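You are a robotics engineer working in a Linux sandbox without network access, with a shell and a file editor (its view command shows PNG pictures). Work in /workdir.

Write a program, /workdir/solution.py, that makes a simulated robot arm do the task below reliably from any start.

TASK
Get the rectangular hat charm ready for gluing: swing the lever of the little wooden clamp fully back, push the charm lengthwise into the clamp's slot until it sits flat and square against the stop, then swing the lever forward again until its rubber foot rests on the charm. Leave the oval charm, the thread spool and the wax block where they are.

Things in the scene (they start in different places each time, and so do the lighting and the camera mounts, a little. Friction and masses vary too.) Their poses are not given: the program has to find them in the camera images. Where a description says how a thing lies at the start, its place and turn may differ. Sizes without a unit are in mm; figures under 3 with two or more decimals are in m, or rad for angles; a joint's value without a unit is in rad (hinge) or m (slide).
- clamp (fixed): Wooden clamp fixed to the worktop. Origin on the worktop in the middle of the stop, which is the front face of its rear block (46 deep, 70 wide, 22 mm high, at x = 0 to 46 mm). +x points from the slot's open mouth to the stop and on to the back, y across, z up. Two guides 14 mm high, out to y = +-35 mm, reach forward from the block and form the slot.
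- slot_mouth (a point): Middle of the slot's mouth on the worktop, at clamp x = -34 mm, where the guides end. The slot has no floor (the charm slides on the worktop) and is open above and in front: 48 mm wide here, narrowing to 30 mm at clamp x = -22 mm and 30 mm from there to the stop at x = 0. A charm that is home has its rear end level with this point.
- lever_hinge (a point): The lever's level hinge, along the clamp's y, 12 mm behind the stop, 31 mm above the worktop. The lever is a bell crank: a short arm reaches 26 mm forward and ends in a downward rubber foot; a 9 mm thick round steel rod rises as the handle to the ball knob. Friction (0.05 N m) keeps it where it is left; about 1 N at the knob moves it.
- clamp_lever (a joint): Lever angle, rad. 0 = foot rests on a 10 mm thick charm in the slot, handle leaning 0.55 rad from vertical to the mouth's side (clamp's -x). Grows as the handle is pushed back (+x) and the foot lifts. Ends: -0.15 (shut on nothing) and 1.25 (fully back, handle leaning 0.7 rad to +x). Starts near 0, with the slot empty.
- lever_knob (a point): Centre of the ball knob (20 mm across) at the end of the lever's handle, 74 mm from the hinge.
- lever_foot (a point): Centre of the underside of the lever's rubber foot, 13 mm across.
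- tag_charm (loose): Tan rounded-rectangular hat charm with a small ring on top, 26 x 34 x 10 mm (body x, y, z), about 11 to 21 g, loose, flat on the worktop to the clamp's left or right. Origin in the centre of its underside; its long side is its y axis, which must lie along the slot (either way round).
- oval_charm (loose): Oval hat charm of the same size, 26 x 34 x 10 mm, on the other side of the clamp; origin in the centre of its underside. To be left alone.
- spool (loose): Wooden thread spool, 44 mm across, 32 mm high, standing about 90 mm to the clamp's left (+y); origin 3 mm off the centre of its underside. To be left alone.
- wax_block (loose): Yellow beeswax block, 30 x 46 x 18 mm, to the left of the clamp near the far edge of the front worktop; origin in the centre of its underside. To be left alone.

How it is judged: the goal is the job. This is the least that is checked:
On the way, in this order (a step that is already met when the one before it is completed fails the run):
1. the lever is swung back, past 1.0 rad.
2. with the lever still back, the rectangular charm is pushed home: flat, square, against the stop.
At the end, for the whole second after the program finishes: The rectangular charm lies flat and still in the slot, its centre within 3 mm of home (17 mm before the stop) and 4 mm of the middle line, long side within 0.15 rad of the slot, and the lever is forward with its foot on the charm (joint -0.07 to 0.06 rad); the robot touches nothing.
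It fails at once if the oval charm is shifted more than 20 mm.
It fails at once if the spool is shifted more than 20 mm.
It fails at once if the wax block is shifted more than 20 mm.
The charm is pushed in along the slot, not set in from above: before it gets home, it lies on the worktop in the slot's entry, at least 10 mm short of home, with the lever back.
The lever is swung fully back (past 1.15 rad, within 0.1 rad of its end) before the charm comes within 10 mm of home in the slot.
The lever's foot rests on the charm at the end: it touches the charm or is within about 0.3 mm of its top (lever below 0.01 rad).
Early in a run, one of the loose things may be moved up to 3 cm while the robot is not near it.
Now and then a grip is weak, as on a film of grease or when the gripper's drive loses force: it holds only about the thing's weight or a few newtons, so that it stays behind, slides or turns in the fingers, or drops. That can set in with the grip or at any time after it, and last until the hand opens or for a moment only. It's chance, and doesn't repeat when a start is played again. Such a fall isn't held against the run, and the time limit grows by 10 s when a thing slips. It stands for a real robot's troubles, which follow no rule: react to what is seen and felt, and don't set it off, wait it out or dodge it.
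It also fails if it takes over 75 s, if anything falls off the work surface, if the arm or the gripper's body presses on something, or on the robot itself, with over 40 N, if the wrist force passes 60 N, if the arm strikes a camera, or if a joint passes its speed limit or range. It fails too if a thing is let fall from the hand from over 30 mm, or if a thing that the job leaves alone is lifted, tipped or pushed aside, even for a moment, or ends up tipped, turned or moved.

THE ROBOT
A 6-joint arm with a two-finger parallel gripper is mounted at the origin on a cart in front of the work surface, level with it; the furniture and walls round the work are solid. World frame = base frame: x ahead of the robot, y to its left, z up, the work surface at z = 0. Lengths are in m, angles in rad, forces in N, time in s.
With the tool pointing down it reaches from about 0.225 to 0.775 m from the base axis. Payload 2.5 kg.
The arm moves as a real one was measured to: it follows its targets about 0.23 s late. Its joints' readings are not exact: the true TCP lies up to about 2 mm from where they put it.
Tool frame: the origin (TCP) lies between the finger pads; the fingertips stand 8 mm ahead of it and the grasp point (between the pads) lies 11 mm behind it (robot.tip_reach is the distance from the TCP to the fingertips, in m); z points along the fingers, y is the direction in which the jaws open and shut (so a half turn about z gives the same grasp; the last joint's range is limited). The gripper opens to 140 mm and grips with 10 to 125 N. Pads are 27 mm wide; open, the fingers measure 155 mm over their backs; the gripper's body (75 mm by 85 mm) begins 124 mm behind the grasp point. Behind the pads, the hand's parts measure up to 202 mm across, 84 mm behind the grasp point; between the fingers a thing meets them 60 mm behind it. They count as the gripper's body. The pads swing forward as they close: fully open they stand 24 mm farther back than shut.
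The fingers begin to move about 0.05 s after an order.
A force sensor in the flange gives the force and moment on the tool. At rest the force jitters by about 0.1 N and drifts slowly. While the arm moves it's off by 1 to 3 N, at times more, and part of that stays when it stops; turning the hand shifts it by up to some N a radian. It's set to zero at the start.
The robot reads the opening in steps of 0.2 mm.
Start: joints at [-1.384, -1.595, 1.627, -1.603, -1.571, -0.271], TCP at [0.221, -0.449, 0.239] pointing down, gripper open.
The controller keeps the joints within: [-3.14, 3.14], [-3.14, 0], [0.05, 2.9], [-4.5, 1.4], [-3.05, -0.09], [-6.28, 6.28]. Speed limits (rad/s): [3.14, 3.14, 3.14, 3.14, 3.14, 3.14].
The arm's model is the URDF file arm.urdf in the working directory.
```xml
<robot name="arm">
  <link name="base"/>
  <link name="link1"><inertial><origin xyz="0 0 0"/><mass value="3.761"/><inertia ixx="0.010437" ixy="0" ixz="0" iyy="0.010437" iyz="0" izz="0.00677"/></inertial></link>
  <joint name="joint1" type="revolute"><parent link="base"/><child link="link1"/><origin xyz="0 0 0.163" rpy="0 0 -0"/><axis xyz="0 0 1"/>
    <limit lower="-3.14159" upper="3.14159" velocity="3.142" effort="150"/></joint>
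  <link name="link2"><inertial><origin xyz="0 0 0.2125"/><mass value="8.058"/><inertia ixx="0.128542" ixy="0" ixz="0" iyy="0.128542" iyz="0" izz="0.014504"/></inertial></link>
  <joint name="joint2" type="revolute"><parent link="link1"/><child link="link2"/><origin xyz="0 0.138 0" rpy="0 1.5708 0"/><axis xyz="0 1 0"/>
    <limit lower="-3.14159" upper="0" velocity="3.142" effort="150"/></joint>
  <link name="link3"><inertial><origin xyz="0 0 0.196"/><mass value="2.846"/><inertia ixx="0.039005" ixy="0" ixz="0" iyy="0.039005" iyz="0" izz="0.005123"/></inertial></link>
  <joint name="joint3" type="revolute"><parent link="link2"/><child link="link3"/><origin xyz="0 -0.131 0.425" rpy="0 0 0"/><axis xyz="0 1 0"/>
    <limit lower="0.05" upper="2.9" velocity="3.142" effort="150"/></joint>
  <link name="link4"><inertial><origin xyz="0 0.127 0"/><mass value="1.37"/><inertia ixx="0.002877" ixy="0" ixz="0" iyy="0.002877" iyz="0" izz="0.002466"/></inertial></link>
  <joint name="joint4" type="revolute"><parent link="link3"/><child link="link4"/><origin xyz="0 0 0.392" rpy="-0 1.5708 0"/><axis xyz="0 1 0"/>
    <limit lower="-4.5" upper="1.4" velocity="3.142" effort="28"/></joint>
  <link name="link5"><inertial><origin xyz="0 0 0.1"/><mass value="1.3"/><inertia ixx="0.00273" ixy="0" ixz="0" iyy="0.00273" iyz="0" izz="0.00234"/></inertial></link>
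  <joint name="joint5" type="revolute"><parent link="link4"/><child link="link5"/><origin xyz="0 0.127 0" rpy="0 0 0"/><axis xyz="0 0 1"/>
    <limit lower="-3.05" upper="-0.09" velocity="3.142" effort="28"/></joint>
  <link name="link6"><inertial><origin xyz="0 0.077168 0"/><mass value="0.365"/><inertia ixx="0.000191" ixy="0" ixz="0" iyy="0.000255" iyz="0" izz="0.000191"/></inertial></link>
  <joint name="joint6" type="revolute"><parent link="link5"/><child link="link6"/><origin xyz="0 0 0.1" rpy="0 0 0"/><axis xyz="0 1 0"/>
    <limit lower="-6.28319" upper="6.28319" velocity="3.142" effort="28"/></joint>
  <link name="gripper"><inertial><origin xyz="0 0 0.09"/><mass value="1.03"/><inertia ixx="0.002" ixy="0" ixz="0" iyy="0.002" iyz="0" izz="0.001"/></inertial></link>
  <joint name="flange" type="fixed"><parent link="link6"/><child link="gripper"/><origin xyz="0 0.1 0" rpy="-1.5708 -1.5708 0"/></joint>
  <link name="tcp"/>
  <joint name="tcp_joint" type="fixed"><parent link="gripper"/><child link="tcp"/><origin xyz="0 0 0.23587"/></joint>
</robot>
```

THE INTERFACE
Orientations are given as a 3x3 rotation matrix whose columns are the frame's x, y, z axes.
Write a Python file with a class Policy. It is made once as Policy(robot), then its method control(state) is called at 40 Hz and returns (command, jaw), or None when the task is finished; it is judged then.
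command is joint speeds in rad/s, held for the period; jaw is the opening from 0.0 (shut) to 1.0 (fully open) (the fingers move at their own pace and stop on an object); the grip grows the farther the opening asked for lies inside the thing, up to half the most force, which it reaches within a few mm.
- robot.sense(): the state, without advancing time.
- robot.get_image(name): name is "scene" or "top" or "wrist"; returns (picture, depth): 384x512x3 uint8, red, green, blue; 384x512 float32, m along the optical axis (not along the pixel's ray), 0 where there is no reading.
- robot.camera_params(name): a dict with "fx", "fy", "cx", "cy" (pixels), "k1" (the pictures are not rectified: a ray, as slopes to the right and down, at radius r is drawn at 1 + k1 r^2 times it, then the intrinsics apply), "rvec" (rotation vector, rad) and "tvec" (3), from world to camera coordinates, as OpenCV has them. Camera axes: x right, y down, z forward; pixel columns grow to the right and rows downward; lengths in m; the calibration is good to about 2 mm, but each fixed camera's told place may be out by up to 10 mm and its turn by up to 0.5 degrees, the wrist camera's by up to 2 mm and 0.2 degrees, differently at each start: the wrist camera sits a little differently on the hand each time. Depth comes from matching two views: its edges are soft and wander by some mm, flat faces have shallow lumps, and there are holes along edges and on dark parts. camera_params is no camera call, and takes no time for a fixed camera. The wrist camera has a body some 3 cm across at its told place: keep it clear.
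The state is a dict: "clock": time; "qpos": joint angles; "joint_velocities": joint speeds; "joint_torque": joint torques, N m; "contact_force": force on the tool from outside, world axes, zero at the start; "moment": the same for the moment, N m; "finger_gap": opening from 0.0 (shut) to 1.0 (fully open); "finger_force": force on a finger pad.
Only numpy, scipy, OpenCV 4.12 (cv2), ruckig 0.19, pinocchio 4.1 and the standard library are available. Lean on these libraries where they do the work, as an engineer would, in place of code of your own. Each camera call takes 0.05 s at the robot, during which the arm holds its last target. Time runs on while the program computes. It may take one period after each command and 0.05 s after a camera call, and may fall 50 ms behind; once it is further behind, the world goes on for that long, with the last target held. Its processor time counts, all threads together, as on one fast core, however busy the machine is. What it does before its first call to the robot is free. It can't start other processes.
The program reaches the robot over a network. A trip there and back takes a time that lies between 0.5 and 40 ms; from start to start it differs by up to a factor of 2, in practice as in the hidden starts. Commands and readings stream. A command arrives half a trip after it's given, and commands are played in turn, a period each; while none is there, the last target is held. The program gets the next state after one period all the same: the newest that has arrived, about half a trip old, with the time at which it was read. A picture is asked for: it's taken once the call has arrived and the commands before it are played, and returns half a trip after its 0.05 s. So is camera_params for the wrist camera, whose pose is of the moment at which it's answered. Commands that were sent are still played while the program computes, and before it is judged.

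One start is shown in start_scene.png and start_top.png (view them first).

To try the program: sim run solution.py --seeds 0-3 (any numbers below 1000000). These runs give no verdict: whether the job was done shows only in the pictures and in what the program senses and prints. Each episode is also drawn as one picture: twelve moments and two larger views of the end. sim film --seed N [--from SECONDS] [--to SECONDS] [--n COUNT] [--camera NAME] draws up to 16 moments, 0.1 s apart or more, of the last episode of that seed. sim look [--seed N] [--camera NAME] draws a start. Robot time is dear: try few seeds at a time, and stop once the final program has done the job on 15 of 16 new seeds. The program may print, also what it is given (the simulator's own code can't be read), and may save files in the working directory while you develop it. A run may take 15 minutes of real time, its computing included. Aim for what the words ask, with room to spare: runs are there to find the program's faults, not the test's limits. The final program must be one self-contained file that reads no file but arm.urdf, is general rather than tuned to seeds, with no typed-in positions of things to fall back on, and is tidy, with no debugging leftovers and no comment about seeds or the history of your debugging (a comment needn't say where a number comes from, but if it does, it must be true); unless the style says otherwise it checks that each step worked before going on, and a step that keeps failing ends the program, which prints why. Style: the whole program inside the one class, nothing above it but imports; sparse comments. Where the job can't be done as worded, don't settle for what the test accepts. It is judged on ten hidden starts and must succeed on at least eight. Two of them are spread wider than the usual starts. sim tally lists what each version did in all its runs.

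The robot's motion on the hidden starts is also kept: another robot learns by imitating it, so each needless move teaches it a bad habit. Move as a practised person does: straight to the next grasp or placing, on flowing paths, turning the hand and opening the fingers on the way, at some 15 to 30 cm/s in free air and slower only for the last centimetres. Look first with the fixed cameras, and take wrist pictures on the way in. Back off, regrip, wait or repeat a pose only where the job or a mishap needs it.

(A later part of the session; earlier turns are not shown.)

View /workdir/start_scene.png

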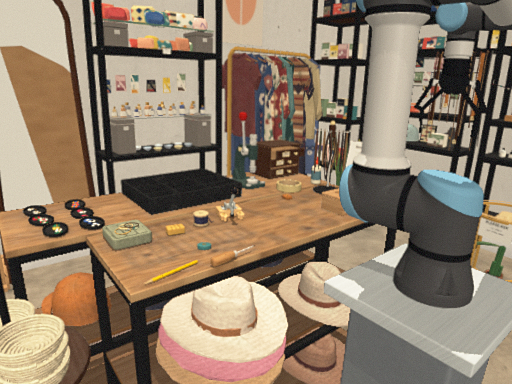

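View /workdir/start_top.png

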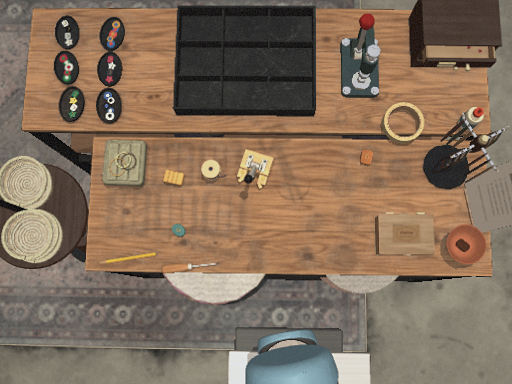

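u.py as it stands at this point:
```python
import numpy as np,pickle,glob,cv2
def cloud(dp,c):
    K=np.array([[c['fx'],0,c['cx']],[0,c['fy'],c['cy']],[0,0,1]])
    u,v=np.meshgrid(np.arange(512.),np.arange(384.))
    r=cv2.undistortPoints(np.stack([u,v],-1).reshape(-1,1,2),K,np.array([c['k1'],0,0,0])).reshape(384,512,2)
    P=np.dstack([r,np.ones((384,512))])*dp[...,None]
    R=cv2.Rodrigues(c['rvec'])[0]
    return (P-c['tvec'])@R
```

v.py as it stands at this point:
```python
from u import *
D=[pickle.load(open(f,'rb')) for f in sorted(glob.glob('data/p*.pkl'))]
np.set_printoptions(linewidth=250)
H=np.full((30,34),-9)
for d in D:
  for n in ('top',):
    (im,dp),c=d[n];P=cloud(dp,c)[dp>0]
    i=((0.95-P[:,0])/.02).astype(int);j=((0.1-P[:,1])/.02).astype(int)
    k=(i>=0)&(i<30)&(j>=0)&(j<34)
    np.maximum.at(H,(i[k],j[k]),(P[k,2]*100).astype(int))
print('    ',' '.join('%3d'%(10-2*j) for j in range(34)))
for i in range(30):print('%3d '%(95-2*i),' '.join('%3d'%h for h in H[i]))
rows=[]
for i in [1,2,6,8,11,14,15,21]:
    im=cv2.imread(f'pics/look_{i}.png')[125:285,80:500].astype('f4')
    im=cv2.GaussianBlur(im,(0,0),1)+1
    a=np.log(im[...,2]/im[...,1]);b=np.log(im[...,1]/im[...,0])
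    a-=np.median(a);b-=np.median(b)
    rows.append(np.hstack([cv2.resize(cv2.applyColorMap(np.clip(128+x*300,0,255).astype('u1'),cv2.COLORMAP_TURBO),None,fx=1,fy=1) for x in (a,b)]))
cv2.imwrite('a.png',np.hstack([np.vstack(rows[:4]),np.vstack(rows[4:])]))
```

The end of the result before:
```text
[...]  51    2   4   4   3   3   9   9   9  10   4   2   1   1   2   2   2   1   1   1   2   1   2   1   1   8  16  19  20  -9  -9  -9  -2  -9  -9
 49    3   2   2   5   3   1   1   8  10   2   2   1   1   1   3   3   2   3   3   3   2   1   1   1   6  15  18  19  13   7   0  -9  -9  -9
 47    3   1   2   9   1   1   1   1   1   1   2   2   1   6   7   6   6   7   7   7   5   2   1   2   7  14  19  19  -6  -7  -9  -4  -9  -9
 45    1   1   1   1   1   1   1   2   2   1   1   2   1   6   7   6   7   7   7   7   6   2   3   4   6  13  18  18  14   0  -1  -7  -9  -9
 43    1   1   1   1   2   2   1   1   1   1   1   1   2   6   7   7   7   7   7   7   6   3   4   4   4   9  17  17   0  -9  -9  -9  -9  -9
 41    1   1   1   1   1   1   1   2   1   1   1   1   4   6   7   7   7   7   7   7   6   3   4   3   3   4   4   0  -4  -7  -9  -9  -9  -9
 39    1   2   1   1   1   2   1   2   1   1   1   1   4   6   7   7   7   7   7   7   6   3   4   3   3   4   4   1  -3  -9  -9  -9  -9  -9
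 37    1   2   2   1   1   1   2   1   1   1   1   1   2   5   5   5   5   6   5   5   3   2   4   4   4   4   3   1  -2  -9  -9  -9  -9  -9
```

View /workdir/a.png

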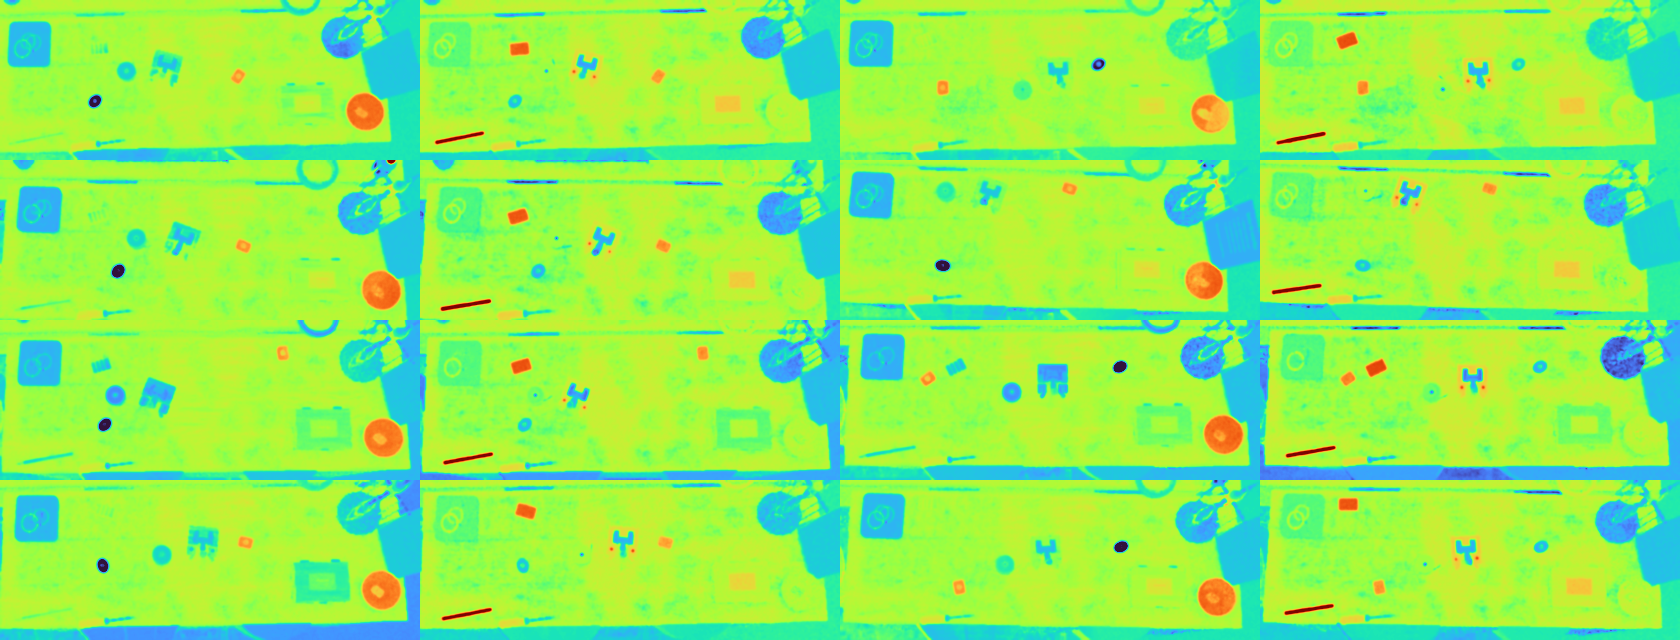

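```bash
cd /workdir; cat > top.py <<'E'
from u import *
import time
from scipy import ndimage
def survey(im,dp,c):
    P=cloud(dp,c); ok=(dp>0)
    reach=(np.hypot(P[...,0],P[...,1])<.8)&(P[...,0]>.225)&ok
    A=np.dstack([P[...,:2],np.ones(dp.shape)]);w=np.array([0,0,np.median(P[...,2][reach&(abs(P[...,2])<.025)])])
    for tol in (.012,.007,.005):
        k=reach&(abs(P[...,2]-A@w)<tol); w=np.linalg.lstsq(A[k][::5],P[...,2][k][::5],rcond=None)[0]
    # slide along rays
    o=-cv2.Rodrigues(c['rvec'])[0].T@c['tvec']
    P[...,2]-=A@w
    G=.002;x0,y0=.2,-.7;n=(320,700)
    Q=P[ok];ij=np.round((Q[:,:2]-[x0,y0])/G).astype(int);k=((ij>=0)&(ij<n)).all(1)
    H=np.full(n,-1,'f4');np.maximum.at(H,tuple(ij[k].T),Q[k,2])
    idx=ndimage.distance_transform_edt(H==-1,return_distances=False,return_indices=True);H=H[tuple(idx)]
    Hc=np.clip(H,-.01,.05)
    g=np.arange(-32,33)*G;X,Y=np.meshgrid(g,g,indexing='ij')
    best=[]
    for a in np.arange(-np.pi,np.pi,np.pi/24):
        x=X*np.cos(a)+Y*np.sin(a)+.006;y=abs(-X*np.sin(a)+Y*np.cos(a))
        T=np.zeros_like(x)
        T[(x>-.034)&(x<0)&(y<.035)&(y>.015)]=.014
        T[(x>0)&(x<.046)&(y<.035)]=.022
        T[(x>0)&(x<.024)&(y<.018)]=.035
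        T[(x>-.036)&(x<.012)&(y<.008)]=.05
        T=cv2.GaussianBlur(T.astype('f4'),(0,0),1.5)
        r=cv2.matchTemplate(Hc,T,cv2.TM_SQDIFF);i=np.unravel_index(r.argmin(),r.shape)
        best.append((r[i]/(T**2).sum(),x0+(i[0]+32)*G-.006*np.cos(a),y0+(i[1]+32)*G-.006*np.sin(a),a))
    return sorted(best),H
if __name__=='__main__':
  for f in sorted(glob.glob('data/p*.pkl')):
    (im,dp),c=pickle.load(open(f,'rb'))['top'];t=time.time()
    b,H=survey(im,dp,c);print(np.round(b[0],3),np.round(b[1],3),np.round(b[12],3),time.time()-t)
E
python3 top.py
```

```text
[ 0.152  0.562 -0.006 -0.393] [ 0.165  0.564 -0.006 -0.262] [ 0.334  0.57  -0.016  1.571] 0.40455198287963867
[0.15  0.45  0.21  0.393] [0.172 0.45  0.208 0.262] [ 0.37   0.462  0.219 -2.225] 0.4250621795654297
[ 0.182  0.56  -0.033  0.131] [ 0.206  0.56  -0.032  0.262] [ 0.329  0.563 -0.024 -1.44 ] 0.3922584056854248
[ 0.134  0.522 -0.08  -0.393] [ 0.159  0.522 -0.078 -0.262] [ 0.359  0.535 -0.077 -2.618] 0.3915884494781494
[ 0.097  0.486  0.029 -0.131] [ 0.116  0.484  0.028 -0.262] [ 0.321  0.501  0.031 -2.618] 0.43610167503356934
[ 0.156  0.524 -0.026 -0.262] [ 0.16   0.524 -0.028 -0.393] [ 0.328  0.533 -0.023 -2.094] 0.45641493797302246
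```

```bash
cd /workdir; cat > probe2.py <<'E'
import numpy as np, pickle, time, os, cv2, pinocchio as pin
class Policy:
    def __init__(s, robot):
        s.r=robot; s.m=pin.buildModelFromUrdf('arm.urdf'); s.d=s.m.createData(); s.f=s.m.getFrameId('tcp')
        s.g=s.run(); s.log=[]; s.pics=[]; s.jaw=1.; s.q=None
    def fk(s,q):
        pin.framesForwardKinematics(s.m,s.d,q);T=s.d.oMf[s.f]
        return np.r_[T.translation-[0,0,.008],np.arctan2(T.rotation[1,0],T.rotation[0,0])]
    def ik(s,p):
        c,n=np.cos(p[3]),np.sin(p[3]);G=pin.SE3(np.array([[c,n,0],[n,-c,0],[0,0,-1.]]),p[:3]+[0,0,.008]);q=s.q.copy()
        for _ in range(3):
            J=pin.computeFrameJacobian(s.m,s.d,q,s.f);pin.framesForwardKinematics(s.m,s.d,q)
            q+=np.linalg.solve(J,pin.log(s.d.oMf[s.f].actInv(G)).vector)
        return q
    def pic(s,tag):
        t0=s.r.sense()['clock'];a=s.r.camera_params('wrist');t1=s.r.sense()['clock'];im=s.r.get_image('wrist');st=s.r.sense();b=s.r.camera_params('wrist');t3=s.r.sense()['clock']
        s.pics.append(dict(tag=tag,im=im,a=a,b=b,t=(s.st['clock'],t0,t1,st['clock'],t3),q=st['qpos']))
    def pic2(s,tag):
        t0=s.r.sense()['clock'];im=s.r.get_image('wrist');st=s.r.sense()
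        s.pics.append(dict(tag=tag,im=im,t=(s.st['clock'],t0,st['clock']),q=st['qpos']))
    def mv(s,p,T,at=()):
        a=s.p.copy();n=int(T*40)
        for i in range(1,n+1):
            u=i/n;s.p=a+(np.array(p)-a)*(u**3*(10-15*u+6*u*u));yield
            if i in at:s.pic2('move')
    def w(s,T):
        for _ in range(int(T*40)):yield
    def run(s):
        cx,cy,a=.562,-.006,-.33
        C=lambda x,y,z,da=0:np.array([cx+x*np.cos(a)-y*np.sin(a),cy+x*np.sin(a)+y*np.cos(a),z,a+da])
        s.jaw=0
        yield from s.mv(C(-.06,0,.15),3,(70,80,90,100))
        yield from s.w(.8);s.pic('hi')
        yield from s.mv(C(-.06,0,.09),1);yield from s.w(.8);s.pic('lo')
        yield from s.mv(C(-.07,0,.012),1.5);yield from s.w(.8);s.pic('table')
        f0=s.st['contact_force'][2]
        while s.st['contact_force'][2]-f0<3 and s.p[2]>-.006:
            s.p=s.p-[0,0,.005/40,0];yield
        yield from s.w(1);s.pic('touch')
        yield from s.mv(C(-.07,0,.14),1.5)
        s.jaw=.33
        yield from s.mv([.55,.28,.08,0],2.5,(50,60,70,80));yield from s.w(.8);s.pic('charm')
        yield from s.mv([.55,.28,.04,0],1);yield from s.w(.8);s.pic('charm2')
        pickle.dump((s.log,s.pics),open('data/w0.pkl','wb'))
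    def control(s, st):
        s.st=st
        if s.q is None: s.q=st['qpos'].copy();s.p=s.fk(s.q)
        s.log.append((dict(st),s.p.copy(),s.fk(st['qpos'])))
        try: next(s.g)
        except StopIteration: return None
        q=s.ik(s.p);v=(q-s.q)*40;s.q=q
        return v,s.jaw
E
sim run probe2.py --seeds 0; cat > v.py <<'E'
from u import *
log,pics=pickle.load(open('data/w0.pkl','rb'))
for p in pics:print(p['tag'],np.round(p['t'],4))
ims=[p['im'][0] for p in pics]+[pics[0]['im'][0]*0]*2
cv2.imwrite('a.png',np.vstack([np.hstack(ims[i:i+4]) for i in range(0,16,4)])[...,::-1])
np.set_printoptions(precision=4,suppress=True,linewidth=200)
for st,p,m in log[60:110]:print(round(st['clock'],3),p,m,st['contact_force'].round(1))
for st,p,m in log[::2]:
  if p[2]<.005:print(round(st['clock'],3),p,m,st['contact_force'].round(1),st['finger_gap'],st['finger_force'])
E
python3 v.py
```

View /workdir/a.png

```text
seed 0: ran (20.22 s)
  peaks (forces smoothed over 0.04 s; joint_speed as a share of its limit): {'wrist_N': 29.6, 'joint_speed': 0.25}
seed 0 drawn, picture: /workdir/pics/film_7_0.png
1 run
move [1.75 1.75 1.8 ]
move [2.05   2.05   2.1083]
move [2.3583 2.3583 2.4083]
move [2.6583 2.6583 2.7167]
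hi [4.0167 4.0167 4.0167 4.0667 4.075 ]
lo [5.875  5.875  5.875  5.9333 5.9333]
table [8.2333 8.2333 8.2417 8.2917 8.2917]
touch [11.9167 11.9167 11.925  11.975  11.9833]
move [14.7333 14.7333 14.7833]
move [15.0333 15.0333 15.0833]
move [15.3333 15.3333 15.3917]
move [15.6417 15.6417 15.6917]
charm [16.9917 16.9917 17.     17.05   17.05  ]
charm2 [18.85   18.85   18.8583 18.9083 18.9167]
1.5 [ 0.3631 -0.2175  0.1906 -0.7215] [ 0.327  -0.2798  0.2015 -0.826 ] [-1.6  0.7 -0.1]
1.525 [ 0.3676 -0.2103  0.1893 -0.7093] [ 0.3312 -0.273   0.2003 -0.8144] [-2.4  0.2  0.4]
1.55 [ 0.372  -0.2031  0.1881 -0.697 ] [ 0.3355 -0.2662  0.1991 -0.8027] [-1.8  0.3  0. ]
1.575 [ 0.3764 -0.1959  0.1868 -0.6849] [ 0.3398 -0.2593  0.1979 -0.791 ] [-2.1  0.2 -0. ]
1.6 [ 0.3808 -0.1888  0.1855 -0.6727] [ 0.3442 -0.2523  0.1966 -0.779 ] [-1.9  0.8 -0.2]
1.625 [ 0.3852 -0.1816  0.1843 -0.6606] [ 0.3485 -0.2453  0.1954 -0.7671] [-1.9  0.5  1. ]
1.65 [ 0.3896 -0.1745  0.183  -0.6486] [ 0.3529 -0.2383  0.1942 -0.7551] [-1.7  0.8  0.5]
1.675 [ 0.3939 -0.1675  0.1818 -0.6366] [ 0.3573 -0.2312  0.1929 -0.7431] [-2.4 -0.6  0. ]
1.7 [ 0.3982 -0.1605  0.1806 -0.6248] [ 0.3617 -0.2242  0.1916 -0.731 ] [-2.  -0.2 -0.2]
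1.725 [ 0.4025 -0.1535  0.1793 -0.613 ] [ 0.366  -0.2171  0.1904 -0.719 ] [-1.9  0.6 -0.5]
1.75 [ 0.4067 -0.1467  0.1781 -0.6014] [ 0.3704 -0.21    0.1891 -0.7069] [-2.   0.6 -0.6]
1.825 [ 0.4109 -0.1399  0.1769 -0.5899] [ 0.3834 -0.1891  0.1855 -0.6712] [-1.4  1.   0.2]
1.85 [ 0.415  -0.1332  0.1758 -0.5786] [ 0.3872 -0.1826  0.1843 -0.6603] [-0.8  1.3 -0.7]
1.875 [ 0.4191 -0.1266  0.1746 -0.5674] [ 0.3906 -0.1767  0.1833 -0.6503] [-2.1  0.4 -0.2]
1.9 [ 0.4231 -0.1201  0.1735 -0.5563] [ 0.394  -0.1711  0.1823 -0.6408] [-2.  -0.1 -0.1]
1.925 [ 0.427  -0.1137  0.1723 -0.5455] [ 0.3972 -0.1655  0.1813 -0.6315] [-1.6  0.1 -0.2]
1.95 [ 0.4309 -0.1074  0.1712 -0.5348] [ 0.4006 -0.1599  0.1804 -0.6221] [-1.7 -0.2 -0.3]
1.975 [ 0.4347 -0.1012  0.1702 -0.5244] [ 0.404  -0.1543  0.1794 -0.6126] [-2.8 -1.1  0. ]
2.0 [ 0.4384 -0.0952  0.1691 -0.5141] [ 0.4075 -0.1486  0.1784 -0.6029] [-2.9 -0.7  0.2]
2.025 [ 0.442  -0.0893  0.1681 -0.5041] [ 0.411  -0.1428  0.1774 -0.5931] [-2.4 -0.  -0.5]
2.05 [ 0.4456 -0.0835  0.167  -0.4943] [ 0.4146 -0.137   0.1764 -0.5831] [-2.  -0.5 -0.1]
2.133 [ 0.449  -0.0779  0.166  -0.4848] [ 0.4265 -0.1175  0.173  -0.5501] [-2.4  0.8  0.2]
2.158 [ 0.4524 -0.0724  0.1651 -0.4755] [ 0.4297 -0.1123  0.1721 -0.5413] [-2.7  1.1 -0.6]
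2.183 [ 0.4557 -0.0671  0.1641 -0.4665] [ 0.4325 -0.1075  0.1712 -0.5332] [-3.4  0.4 -0.2]
2.208 [ 0.4589 -0.0619  0.1632 -0.4577] [ 0.4352 -0.1029  0.1704 -0.5255] [-4.4 -0.2  0. ]
2.233 [ 0.462  -0.0569  0.1624 -0.4492] [ 0.4378 -0.0984  0.1696 -0.518 ] [-3.4  0.   0.1]
2.258 [ 0.4649 -0.052   0.1615 -0.441 ] [ 0.4405 -0.0939  0.1688 -0.5105] [-3.  -0.2  0.3]
2.283 [ 0.4678 -0.0474  0.1607 -0.4331] [ 0.4433 -0.0894  0.1681 -0.5028] [-2.9  0.   0.2]
2.308 [ 0.4706 -0.0429  0.1599 -0.4254] [ 0.4461 -0.0848  0.1673 -0.4951] [-3.2  0.   0.6]
2.333 [ 0.4733 -0.0385  0.1591 -0.4181] [ 0.4489 -0.0802  0.1665 -0.4873] [-2.9  0.6 -0.1]
2.358 [ 0.4758 -0.0344  0.1584 -0.4111] [ 0.4518 -0.0755  0.1657 -0.4794] [-3.7 -0.  -0.4]
2.433 [ 0.4783 -0.0304  0.1577 -0.4043] [ 0.4602 -0.0618  0.1633 -0.4561] [-2.8  0.3 -0.6]
2.458 [ 0.4806 -0.0266  0.157  -0.3979] [ 0.4627 -0.0576  0.1625 -0.449 ] [-2.7  0.4 -0.5]
2.483 [ 0.4828 -0.023   0.1564 -0.3918] [ 0.4649 -0.0538  0.1618 -0.4426] [-3.5 -0.5 -0.4]
2.508 [ 0.4849 -0.0196  0.1558 -0.386 ] [ 0.4671 -0.0501  0.1612 -0.4366] [-4.  -0.8 -0.6]
2.533 [ 0.4869 -0.0164  0.1552 -0.3805] [ 0.4692 -0.0466  0.1606 -0.4307] [-4.9 -0.6  0.4]
2.558 [ 0.4888 -0.0133  0.1547 -0.3754] [ 0.4712 -0.0432  0.16   -0.4249] [-3.4 -0.5  0.4]
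2.583 [ 0.4905 -0.0104  0.1542 -0.3705] [ 0.4733 -0.0397  0.1594 -0.4191] [-3.3 -0.4 -0. ]
2.608 [ 0.4922 -0.0078  0.1537 -0.366 ] [ 0.4754 -0.0364  0.1588 -0.4135] [-3.4 -0.8 -0.3]
2.633 [ 0.4937 -0.0053  0.1533 -0.3617] [ 0.4774 -0.033   0.1582 -0.4078] [-3.6 -0.5  0. ]
2.658 [ 0.4951 -0.003   0.1529 -0.3578] [ 0.4794 -0.0297  0.1576 -0.4023] [-3.5 -0.4 -0. ]
2.742 [ 0.4965 -0.0008  0.1525 -0.3542] [ 0.4856 -0.0195  0.1558 -0.385 ] [-3.1  0.3 -0.9]
2.767 [ 0.4977  0.0011  0.1522 -0.3508] [ 0.4871 -0.0168  0.1553 -0.3806] [-2.7  0.9 -0.8]
2.792 [ 0.4988  0.0029  0.1518 -0.3478] [ 0.4885 -0.0145  0.1549 -0.3767] [-3.3  0.  -0.5]
2.817 [ 0.4998  0.0046  0.1516 -0.345 ] [ 0.4898 -0.0123  0.1545 -0.373 ] [-3.3 -0.6 -0.2]
2.842 [ 0.5007  0.006   0.1513 -0.3426] [ 0.491  -0.0102  0.1542 -0.3695] [-3.5 -0.8 -0.2]
2.867 [ 0.5015  0.0073  0.1511 -0.3404] [ 0.4922 -0.0082  0.1538 -0.3662] [-3.9 -1.   0.1]
2.892 [ 0.5022  0.0085  0.1509 -0.3384] [ 0.4934 -0.0063  0.1535 -0.363 ] [-3.6 -1.3  0.1]
2.917 [ 0.5028  0.0095  0.1507 -0.3367] [ 0.4945 -0.0044  0.1532 -0.3599] [-3.2 -0.4 -0.3]
2.942 [ 0.5033  0.0104  0.1505 -0.3352] [ 0.4956 -0.0027  0.1528 -0.357 ] [-2.9 -0.2 -0. ]
9.692 [ 0.4958  0.0167  0.005  -0.33  ] [ 0.4958  0.0167  0.0061 -0.33  ] [-3.6 -0.6  0.1] -0.0 0.0
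9.742 [ 0.4958  0.0167  0.0047 -0.33  ] [ 0.4958  0.0167  0.0059 -0.33  ] [-4.4 -0.8  0.2] -0.0 0.0
9.792 [ 0.4958  0.0167  0.0045 -0.33  ] [ 0.4958  0.0167  0.0056 -0.33  ] [-4.  -0.7  0.1] -0.0 0.0
9.842 [ 0.4958  0.0167  0.0042 -0.33  ] [ 0.4958  0.0167  0.0054 -0.33  ] [-3.7 -1.1  0.4] -0.0 0.0
9.892 [ 0.4958  0.0167  0.004  -0.33  ] [ 0.4958  0.0167  0.0051 -0.33  ] [-4.1 -1.2  0.2] -0.0 0.0
9.942 [ 0.4958  0.0167  0.0037 -0.33  ] [ 0.4958  0.0167  0.0049 -0.33  ] [-3.7 -0.8  0.1] -0.0 0.0
9.992 [ 0.4958  0.0167  0.0035 -0.33  ] [ 0.4958  0.0167  0.0046 -0.33  ] [-3.9 -0.8  0.3] -0.0 0.0
10.042 [ 0.4958  0.0167  0.0032 -0.33  ] [ 0.4958  0.0167  0.0044 -0.33  ] [-4.2 -0.9  0.4] -0.0 0.0
10.092 [ 0.4958  0.0167  0.003  -0.33  ] [ 0.4958  0.0167  0.0041 -0.33  ] [-4.  -0.9  0.5] -0.0 0.0
10.142 [ 0.4958  0.0167  0.0027 -0.33  ] [ 0.4958  0.0167  0.0038 -0.33  ] [-4.  -0.5  0.3] -0.0 0.0
10.192 [ 0.4958  0.0167  0.0025 -0.33  ] [ 0.4958  0.0167  0.0036 -0.33  ] [-3.4 -0.4  0.5] -0.0 0.0
10.242 [ 0.4958  0.0167  0.0022 -0.33  ] [ 0.4958  0.0167  0.0034 -0.33  ] [-3.7 -0.8  0.5] -0.0 0.0
10.292 [ 0.4958  0.0167  0.002  -0.33  ] [ 0.4958  0.0167  0.0031 -0.33  ] [-3.7 -1.2  0.2] -0.0 0.0
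10.342 [ 0.4958  0.0167  0.0017 -0.33  ] [ 0.4958  0.0167  0.0029 -0.33  ] [-3.7 -0.9  0.2] -0.0 0.0
10.392 [ 0.4958  0.0167  0.0015 -0.33  ] [ 0.4958  0.0167  0.0026 -0.33  ] [-3.7 -0.7 -0.3] -0.0 0.0
10.442 [ 0.4958  0.0167  0.0012 -0.33  ] [ 0.4958  0.0167  0.0024 -0.33  ] [-3.8 -0.5  0.5] -0.0 0.0
10.492 [ 0.4958  0.0167  0.001  -0.33  ] [ 0.4958  0.0167  0.0021 -0.33  ] [-3.9 -1.   0. ] -0.0 0.0
10.542 [ 0.4958  0.0167  0.0007 -0.33  ] [ 0.4958  0.0167  0.0019 -0.33  ] [-3.6 -0.6  0.3] -0.0 0.0
10.592 [ 0.4958  0.0167  0.0005 -0.33  ] [ 0.4958  0.0167  0.0016 -0.33  ] [-3.5 -0.5  0.4] -0.0 0.0
10.642 [ 0.4958  0.0167  0.0002 -0.33  ] [ 0.4958  0.0167  0.0014 -0.33  ] [-3.9 -1.   0.1] -0.0 0.0
10.692 [ 0.4958  0.0167 -0.     -0.33  ] [ 0.4958  0.0167  0.0011 -0.33  ] [-3.7 -0.6  0.5] -0.0 0.0
10.742 [ 0.4958  0.0167 -0.0003 -0.33  ] [ 0.4958  0.0167  0.0009 -0.33  ] [-3.7 -0.9  0.4] -0.0 0.0
10.792 [ 0.4958  0.0167 -0.0005 -0.33  ] [ 0.4958  0.0167  0.0006 -0.33  ] [-4.1 -0.9  0.2] -0.0 0.0
10.842 [ 0.4958  0.0167 -0.0008 -0.33  ] [ 0.4958  0.0167  0.0003 -0.33  ] [-3.7 -0.7  0.3] -0.0 0.0
10.892 [ 0.4958  0.0167 -0.001  -0.33  ] [ 0.4958  0.0167  0.0001 -0.33  ] [-3.8 -0.8  0.8] -0.0 0.0
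10.942 [ 0.4958  0.0167 -0.0011 -0.33  ] [ 0.4958  0.0167 -0.     -0.33  ] [-7.5 -0.1  9.7] 0.0 4.725996728958535
10.992 [ 0.4958  0.0167 -0.0011 -0.33  ] [ 0.4958  0.0167 -0.0001 -0.33  ] [-10.6   0.9  15. ] 0.0 7.431159470725106
11.042 [ 0.4958  0.0167 -0.0011 -0.33  ] [ 0.4959  0.0167 -0.0001 -0.3299] [-12.5   0.9  19.1] 0.0 9.45149438251974
11.092 [ 0.4958  0.0167 -0.0011 -0.33  ] [ 0.4959  0.0167 -0.0001 -0.3299] [-13.6   1.3  21.9] 0.0 10.798603452276438
11.142 [ 0.4958  0.0167 -0.0011 -0.33  ] [ 0.4959  0.0167 -0.0002 -0.3299] [-14.9   0.9  23.7] 0.0 11.690030770841986
11.192 [ 0.4958  0.0167 -0.0011 -0.33  ] [ 0.4959  0.0167 -0.0002 -0.3299] [-15.3   1.4  24.8] 0.0 12.276162463822402
11.242 [ 0.4958  0.0167 -0.0011 -0.33  ] [ 0.4959  0.0167 -0.0002 -0.3298] [-15.5   1.4  25.2] 0.0 12.658577589900233
11.292 [ 0.4958  0.0167 -0.0011 -0.33  ] [ 0.4959  0.0167 -0.0002 -0.3298] [-16.    1.3  25.8] 0.0 12.911488365498371
11.342 [ 0.4958  0.0167 -0.0011 -0.33  ] [ 0.4959  0.0167 -0.0002 -0.3298] [-16.    1.7  26.1] 0.0 13.075471908668987
11.392 [ 0.4958  0.0167 -0.0011 -0.33  ] [ 0.4959  0.0167 -0.0002 -0.3298] [-16.2   1.3  26.8] 0.0 13.180619639460929
11.442 [ 0.4958  0.0167 -0.0011 -0.33  ] [ 0.4959  0.0167 -0.0002 -0.3298] [-16.2   1.3  26.6] 0.0 13.248577585327439
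11.492 [ 0.4958  0.0167 -0.0011 -0.33  ] [ 0.4959  0.0167 -0.0002 -0.3298] [-16.4   1.4  27. ] 0.0 13.290332689066418
11.542 [ 0.4958  0.0167 -0.0011 -0.33  ] [ 0.4959  0.0167 -0.0002 -0.3298] [-16.4   1.4  26.7] 0.0 13.315499625750817
11.592 [ 0.4958  0.0167 -0.0011 -0.33  ] [ 0.4959  0.0167 -0.0002 -0.3298] [-16.4   1.5  27.2] 0.0 13.338885512785055
11.642 [ 0.4958  0.0167 -0.0011 -0.33  ] [ 0.4959  0.0167 -0.0002 -0.3298] [-16.7   1.3  27.1] 0.0 13.348715213360265
11.692 [ 0.4958  0.0167 -0.0011 -0.33  ] [ 0.4959  0.0167 -0.0002 -0.3298] [-16.7   1.5  27. ] 0.0 13.358725128346123
11.742 [ 0.4958  0.0167 -0.0011 -0.33  ] [ 0.4959  0.0167 -0.0002 -0.3298] [-16.4   1.5  26.8] 0.0 13.360836802166887
11.792 [ 0.4958  0.0167 -0.0011 -0.33  ] [ 0.4959  0.0167 -0.0002 -0.3298] [-16.    1.5  26.3] 0.0 13.364717380609363
11.842 [ 0.4958  0.0167 -0.0011 -0.33  ] [ 0.4959  0.0167 -0.0002 -0.3298] [-16.6   1.2  26.9] 0.0 13.367588107357733
11.892 [ 0.4958  0.0167 -0.0011 -0.33  ] [ 0.4959  0.0167 -0.0002 -0.3298] [-15.8   1.2  26.7] 0.0 13.366700100596063
12.008 [ 0.4958  0.0167 -0.0011 -0.33  ] [ 0.4959  0.0167 -0.0002 -0.3298] [-16.3   1.1  26.6] 0.0 13.372182787279598
12.058 [ 0.4958  0.0167 -0.001  -0.33  ] [ 0.4959  0.0167 -0.0002 -0.3298] [-16.1   1.6  27. ] 0.0 13.362716918927617
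12.108 [ 0.4958  0.0167 -0.0004 -0.33  ] [ 0.4959  0.0167 -0.0002 -0.3298] [-16.    1.3  26.4] 0.0 13.098116269684397
12.158 [ 0.4958  0.0167  0.0007 -0.33  ] [ 0.4959  0.0167 -0.0001 -0.3298] [-15.    1.5  23.4] 0.0 11.616450654692017
12.208 [ 0.4958  0.0167  0.0026 -0.33  ] [ 0.4958  0.0167 -0.0001 -0.3298] [-11.9   0.5  15.5] 0.0 7.508691249968251
```

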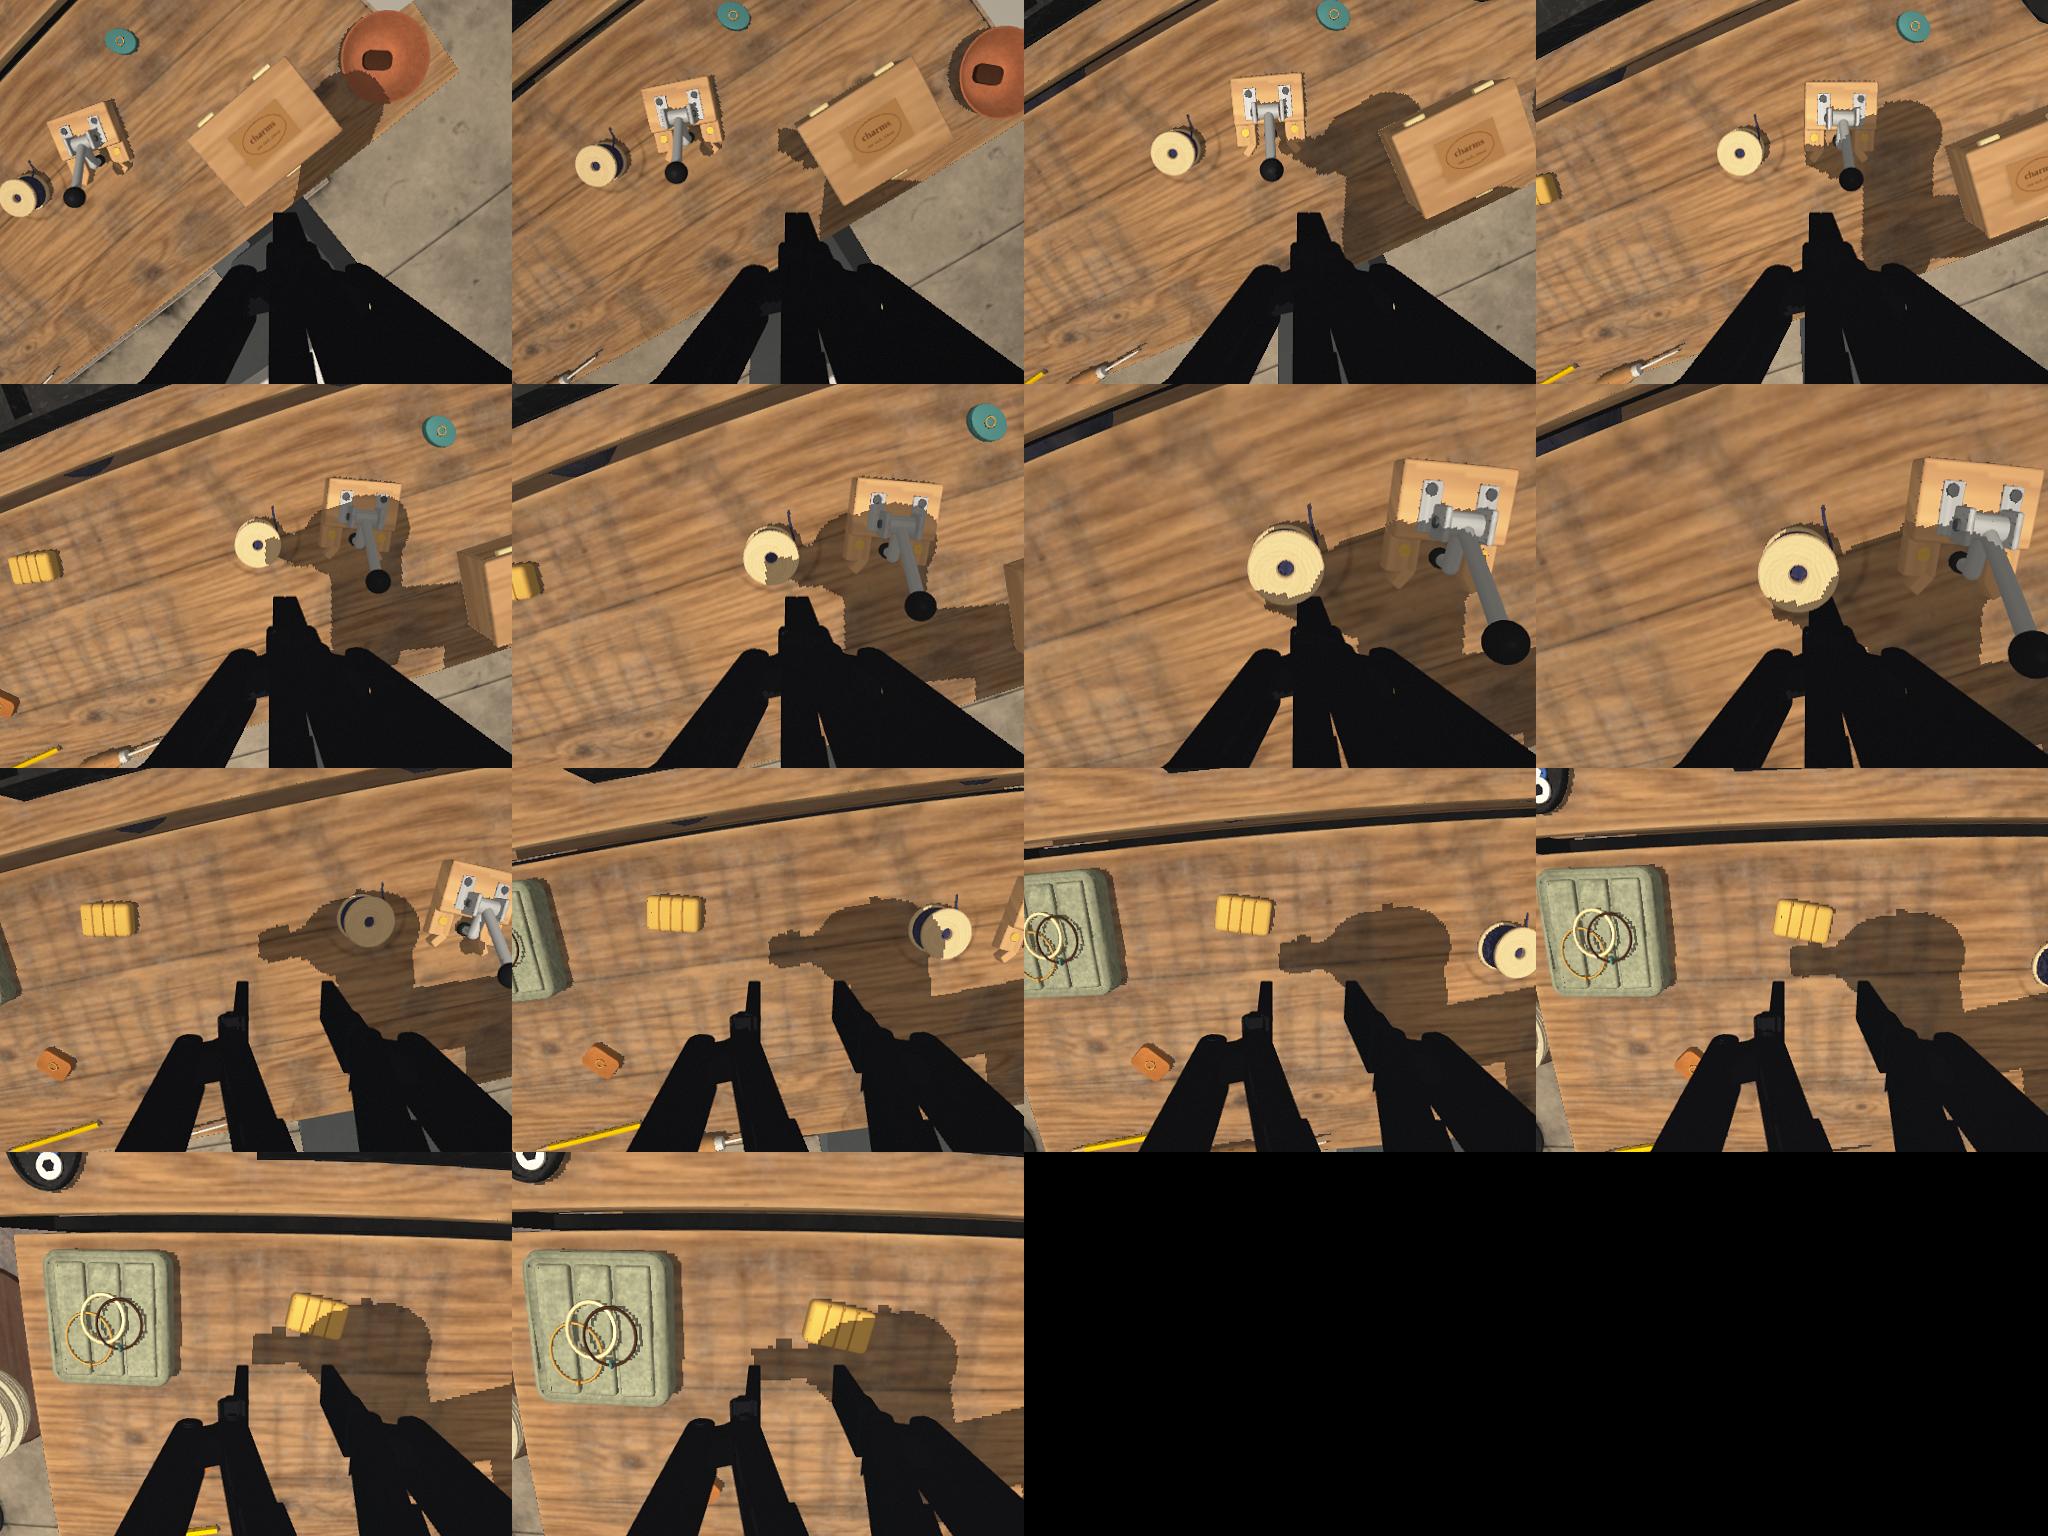

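```bash
cd /workdir; cat >> u.py <<'E'
import pinocchio as pin
_m=pin.buildModelFromUrdf('arm.urdf');_d=_m.createData()
def FK(q):
    pin.framesForwardKinematics(_m,_d,q);return _d.oMf[_m.getFrameId('tcp')].copy()
def SE(c):return pin.SE3(cv2.Rodrigues(c['rvec'])[0],c['tvec'])
def withpose(c,T):
    c=dict(c);c['rvec']=cv2.Rodrigues(T.rotation)[0].ravel();c['tvec']=T.translation;return c
def proj(P,c):
    p=P@cv2.Rodrigues(c['rvec'])[0].T+c['tvec'];r=p[...,:2]/p[...,2:];r=r*(1+c['k1']*(r**2).sum(-1,keepdims=True))
    return (r*[c['fx'],c['fy']]+[c['cx'],c['cy']]).astype('f4')
E
cat > v.py <<'E'
from u import *
log,pics=pickle.load(open('data/w0.pkl','rb'))
ts=np.array([l[0]['clock'] for l in log]);qs=np.array([l[0]['qpos'] for l in log])
for p in pics[4:8]:print((SE(p['a'])*FK(p['q'])).inverse().translation)
M=SE(pics[4]['a'])*FK(pics[4]['q'])
g=np.arange(-200,200)*.0003;X,Y=np.meshgrid(-g,-g,indexing='ij');a=-.4
out=[]
for k in (0,2,3,4,6):
    p=pics[k];t=p['t'][1]+.05*0
    q=np.array([np.interp(t,ts,qs[:,i]) for i in range(6)])
    c=withpose(pics[4]['a'],M*FK(q).inverse())
    W=np.dstack([.522+X*np.cos(a)-Y*np.sin(a),-.08+X*np.sin(a)+Y*np.cos(a),X*0+.022])
    uv=proj(W,c);im,dp=p['im'];o=cv2.remap(im,uv,None,cv2.INTER_CUBIC)
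    z=cloud(dp,c)[...,2];print(np.median(z[(dp>0)&(abs(z)<.01)]))
    zz=cv2.applyColorMap(np.clip((z+.005)/.05*255,0,255).astype('u1'),cv2.COLORMAP_TURBO);zz[dp==0]=0
    f=np.log(o.astype('f4')+3);ch=cv2.cvtColor(np.clip((f[...,0]-f[...,2])*200,0,255).astype('u1'),cv2.COLOR_GRAY2BGR)
    out.append(np.vstack([o[...,::-1],cv2.remap(zz,uv,None,cv2.INTER_NEAREST),ch]))
cv2.imwrite('a.png',np.hstack(out))
E
python3 v.py
```

View /workdir/a.png

```text
[ 0.08446076 -0.0216932  -0.21556937]
[ 0.08445836 -0.02170417 -0.21556872]
[ 0.08445989 -0.02170763 -0.21557222]
[ 0.08446407 -0.02171283 -0.21556742]
0.0005618108046998146
0.0005889679247976203
0.000631828205525364
0.0007753153470765167
0.0005063166175624466
```

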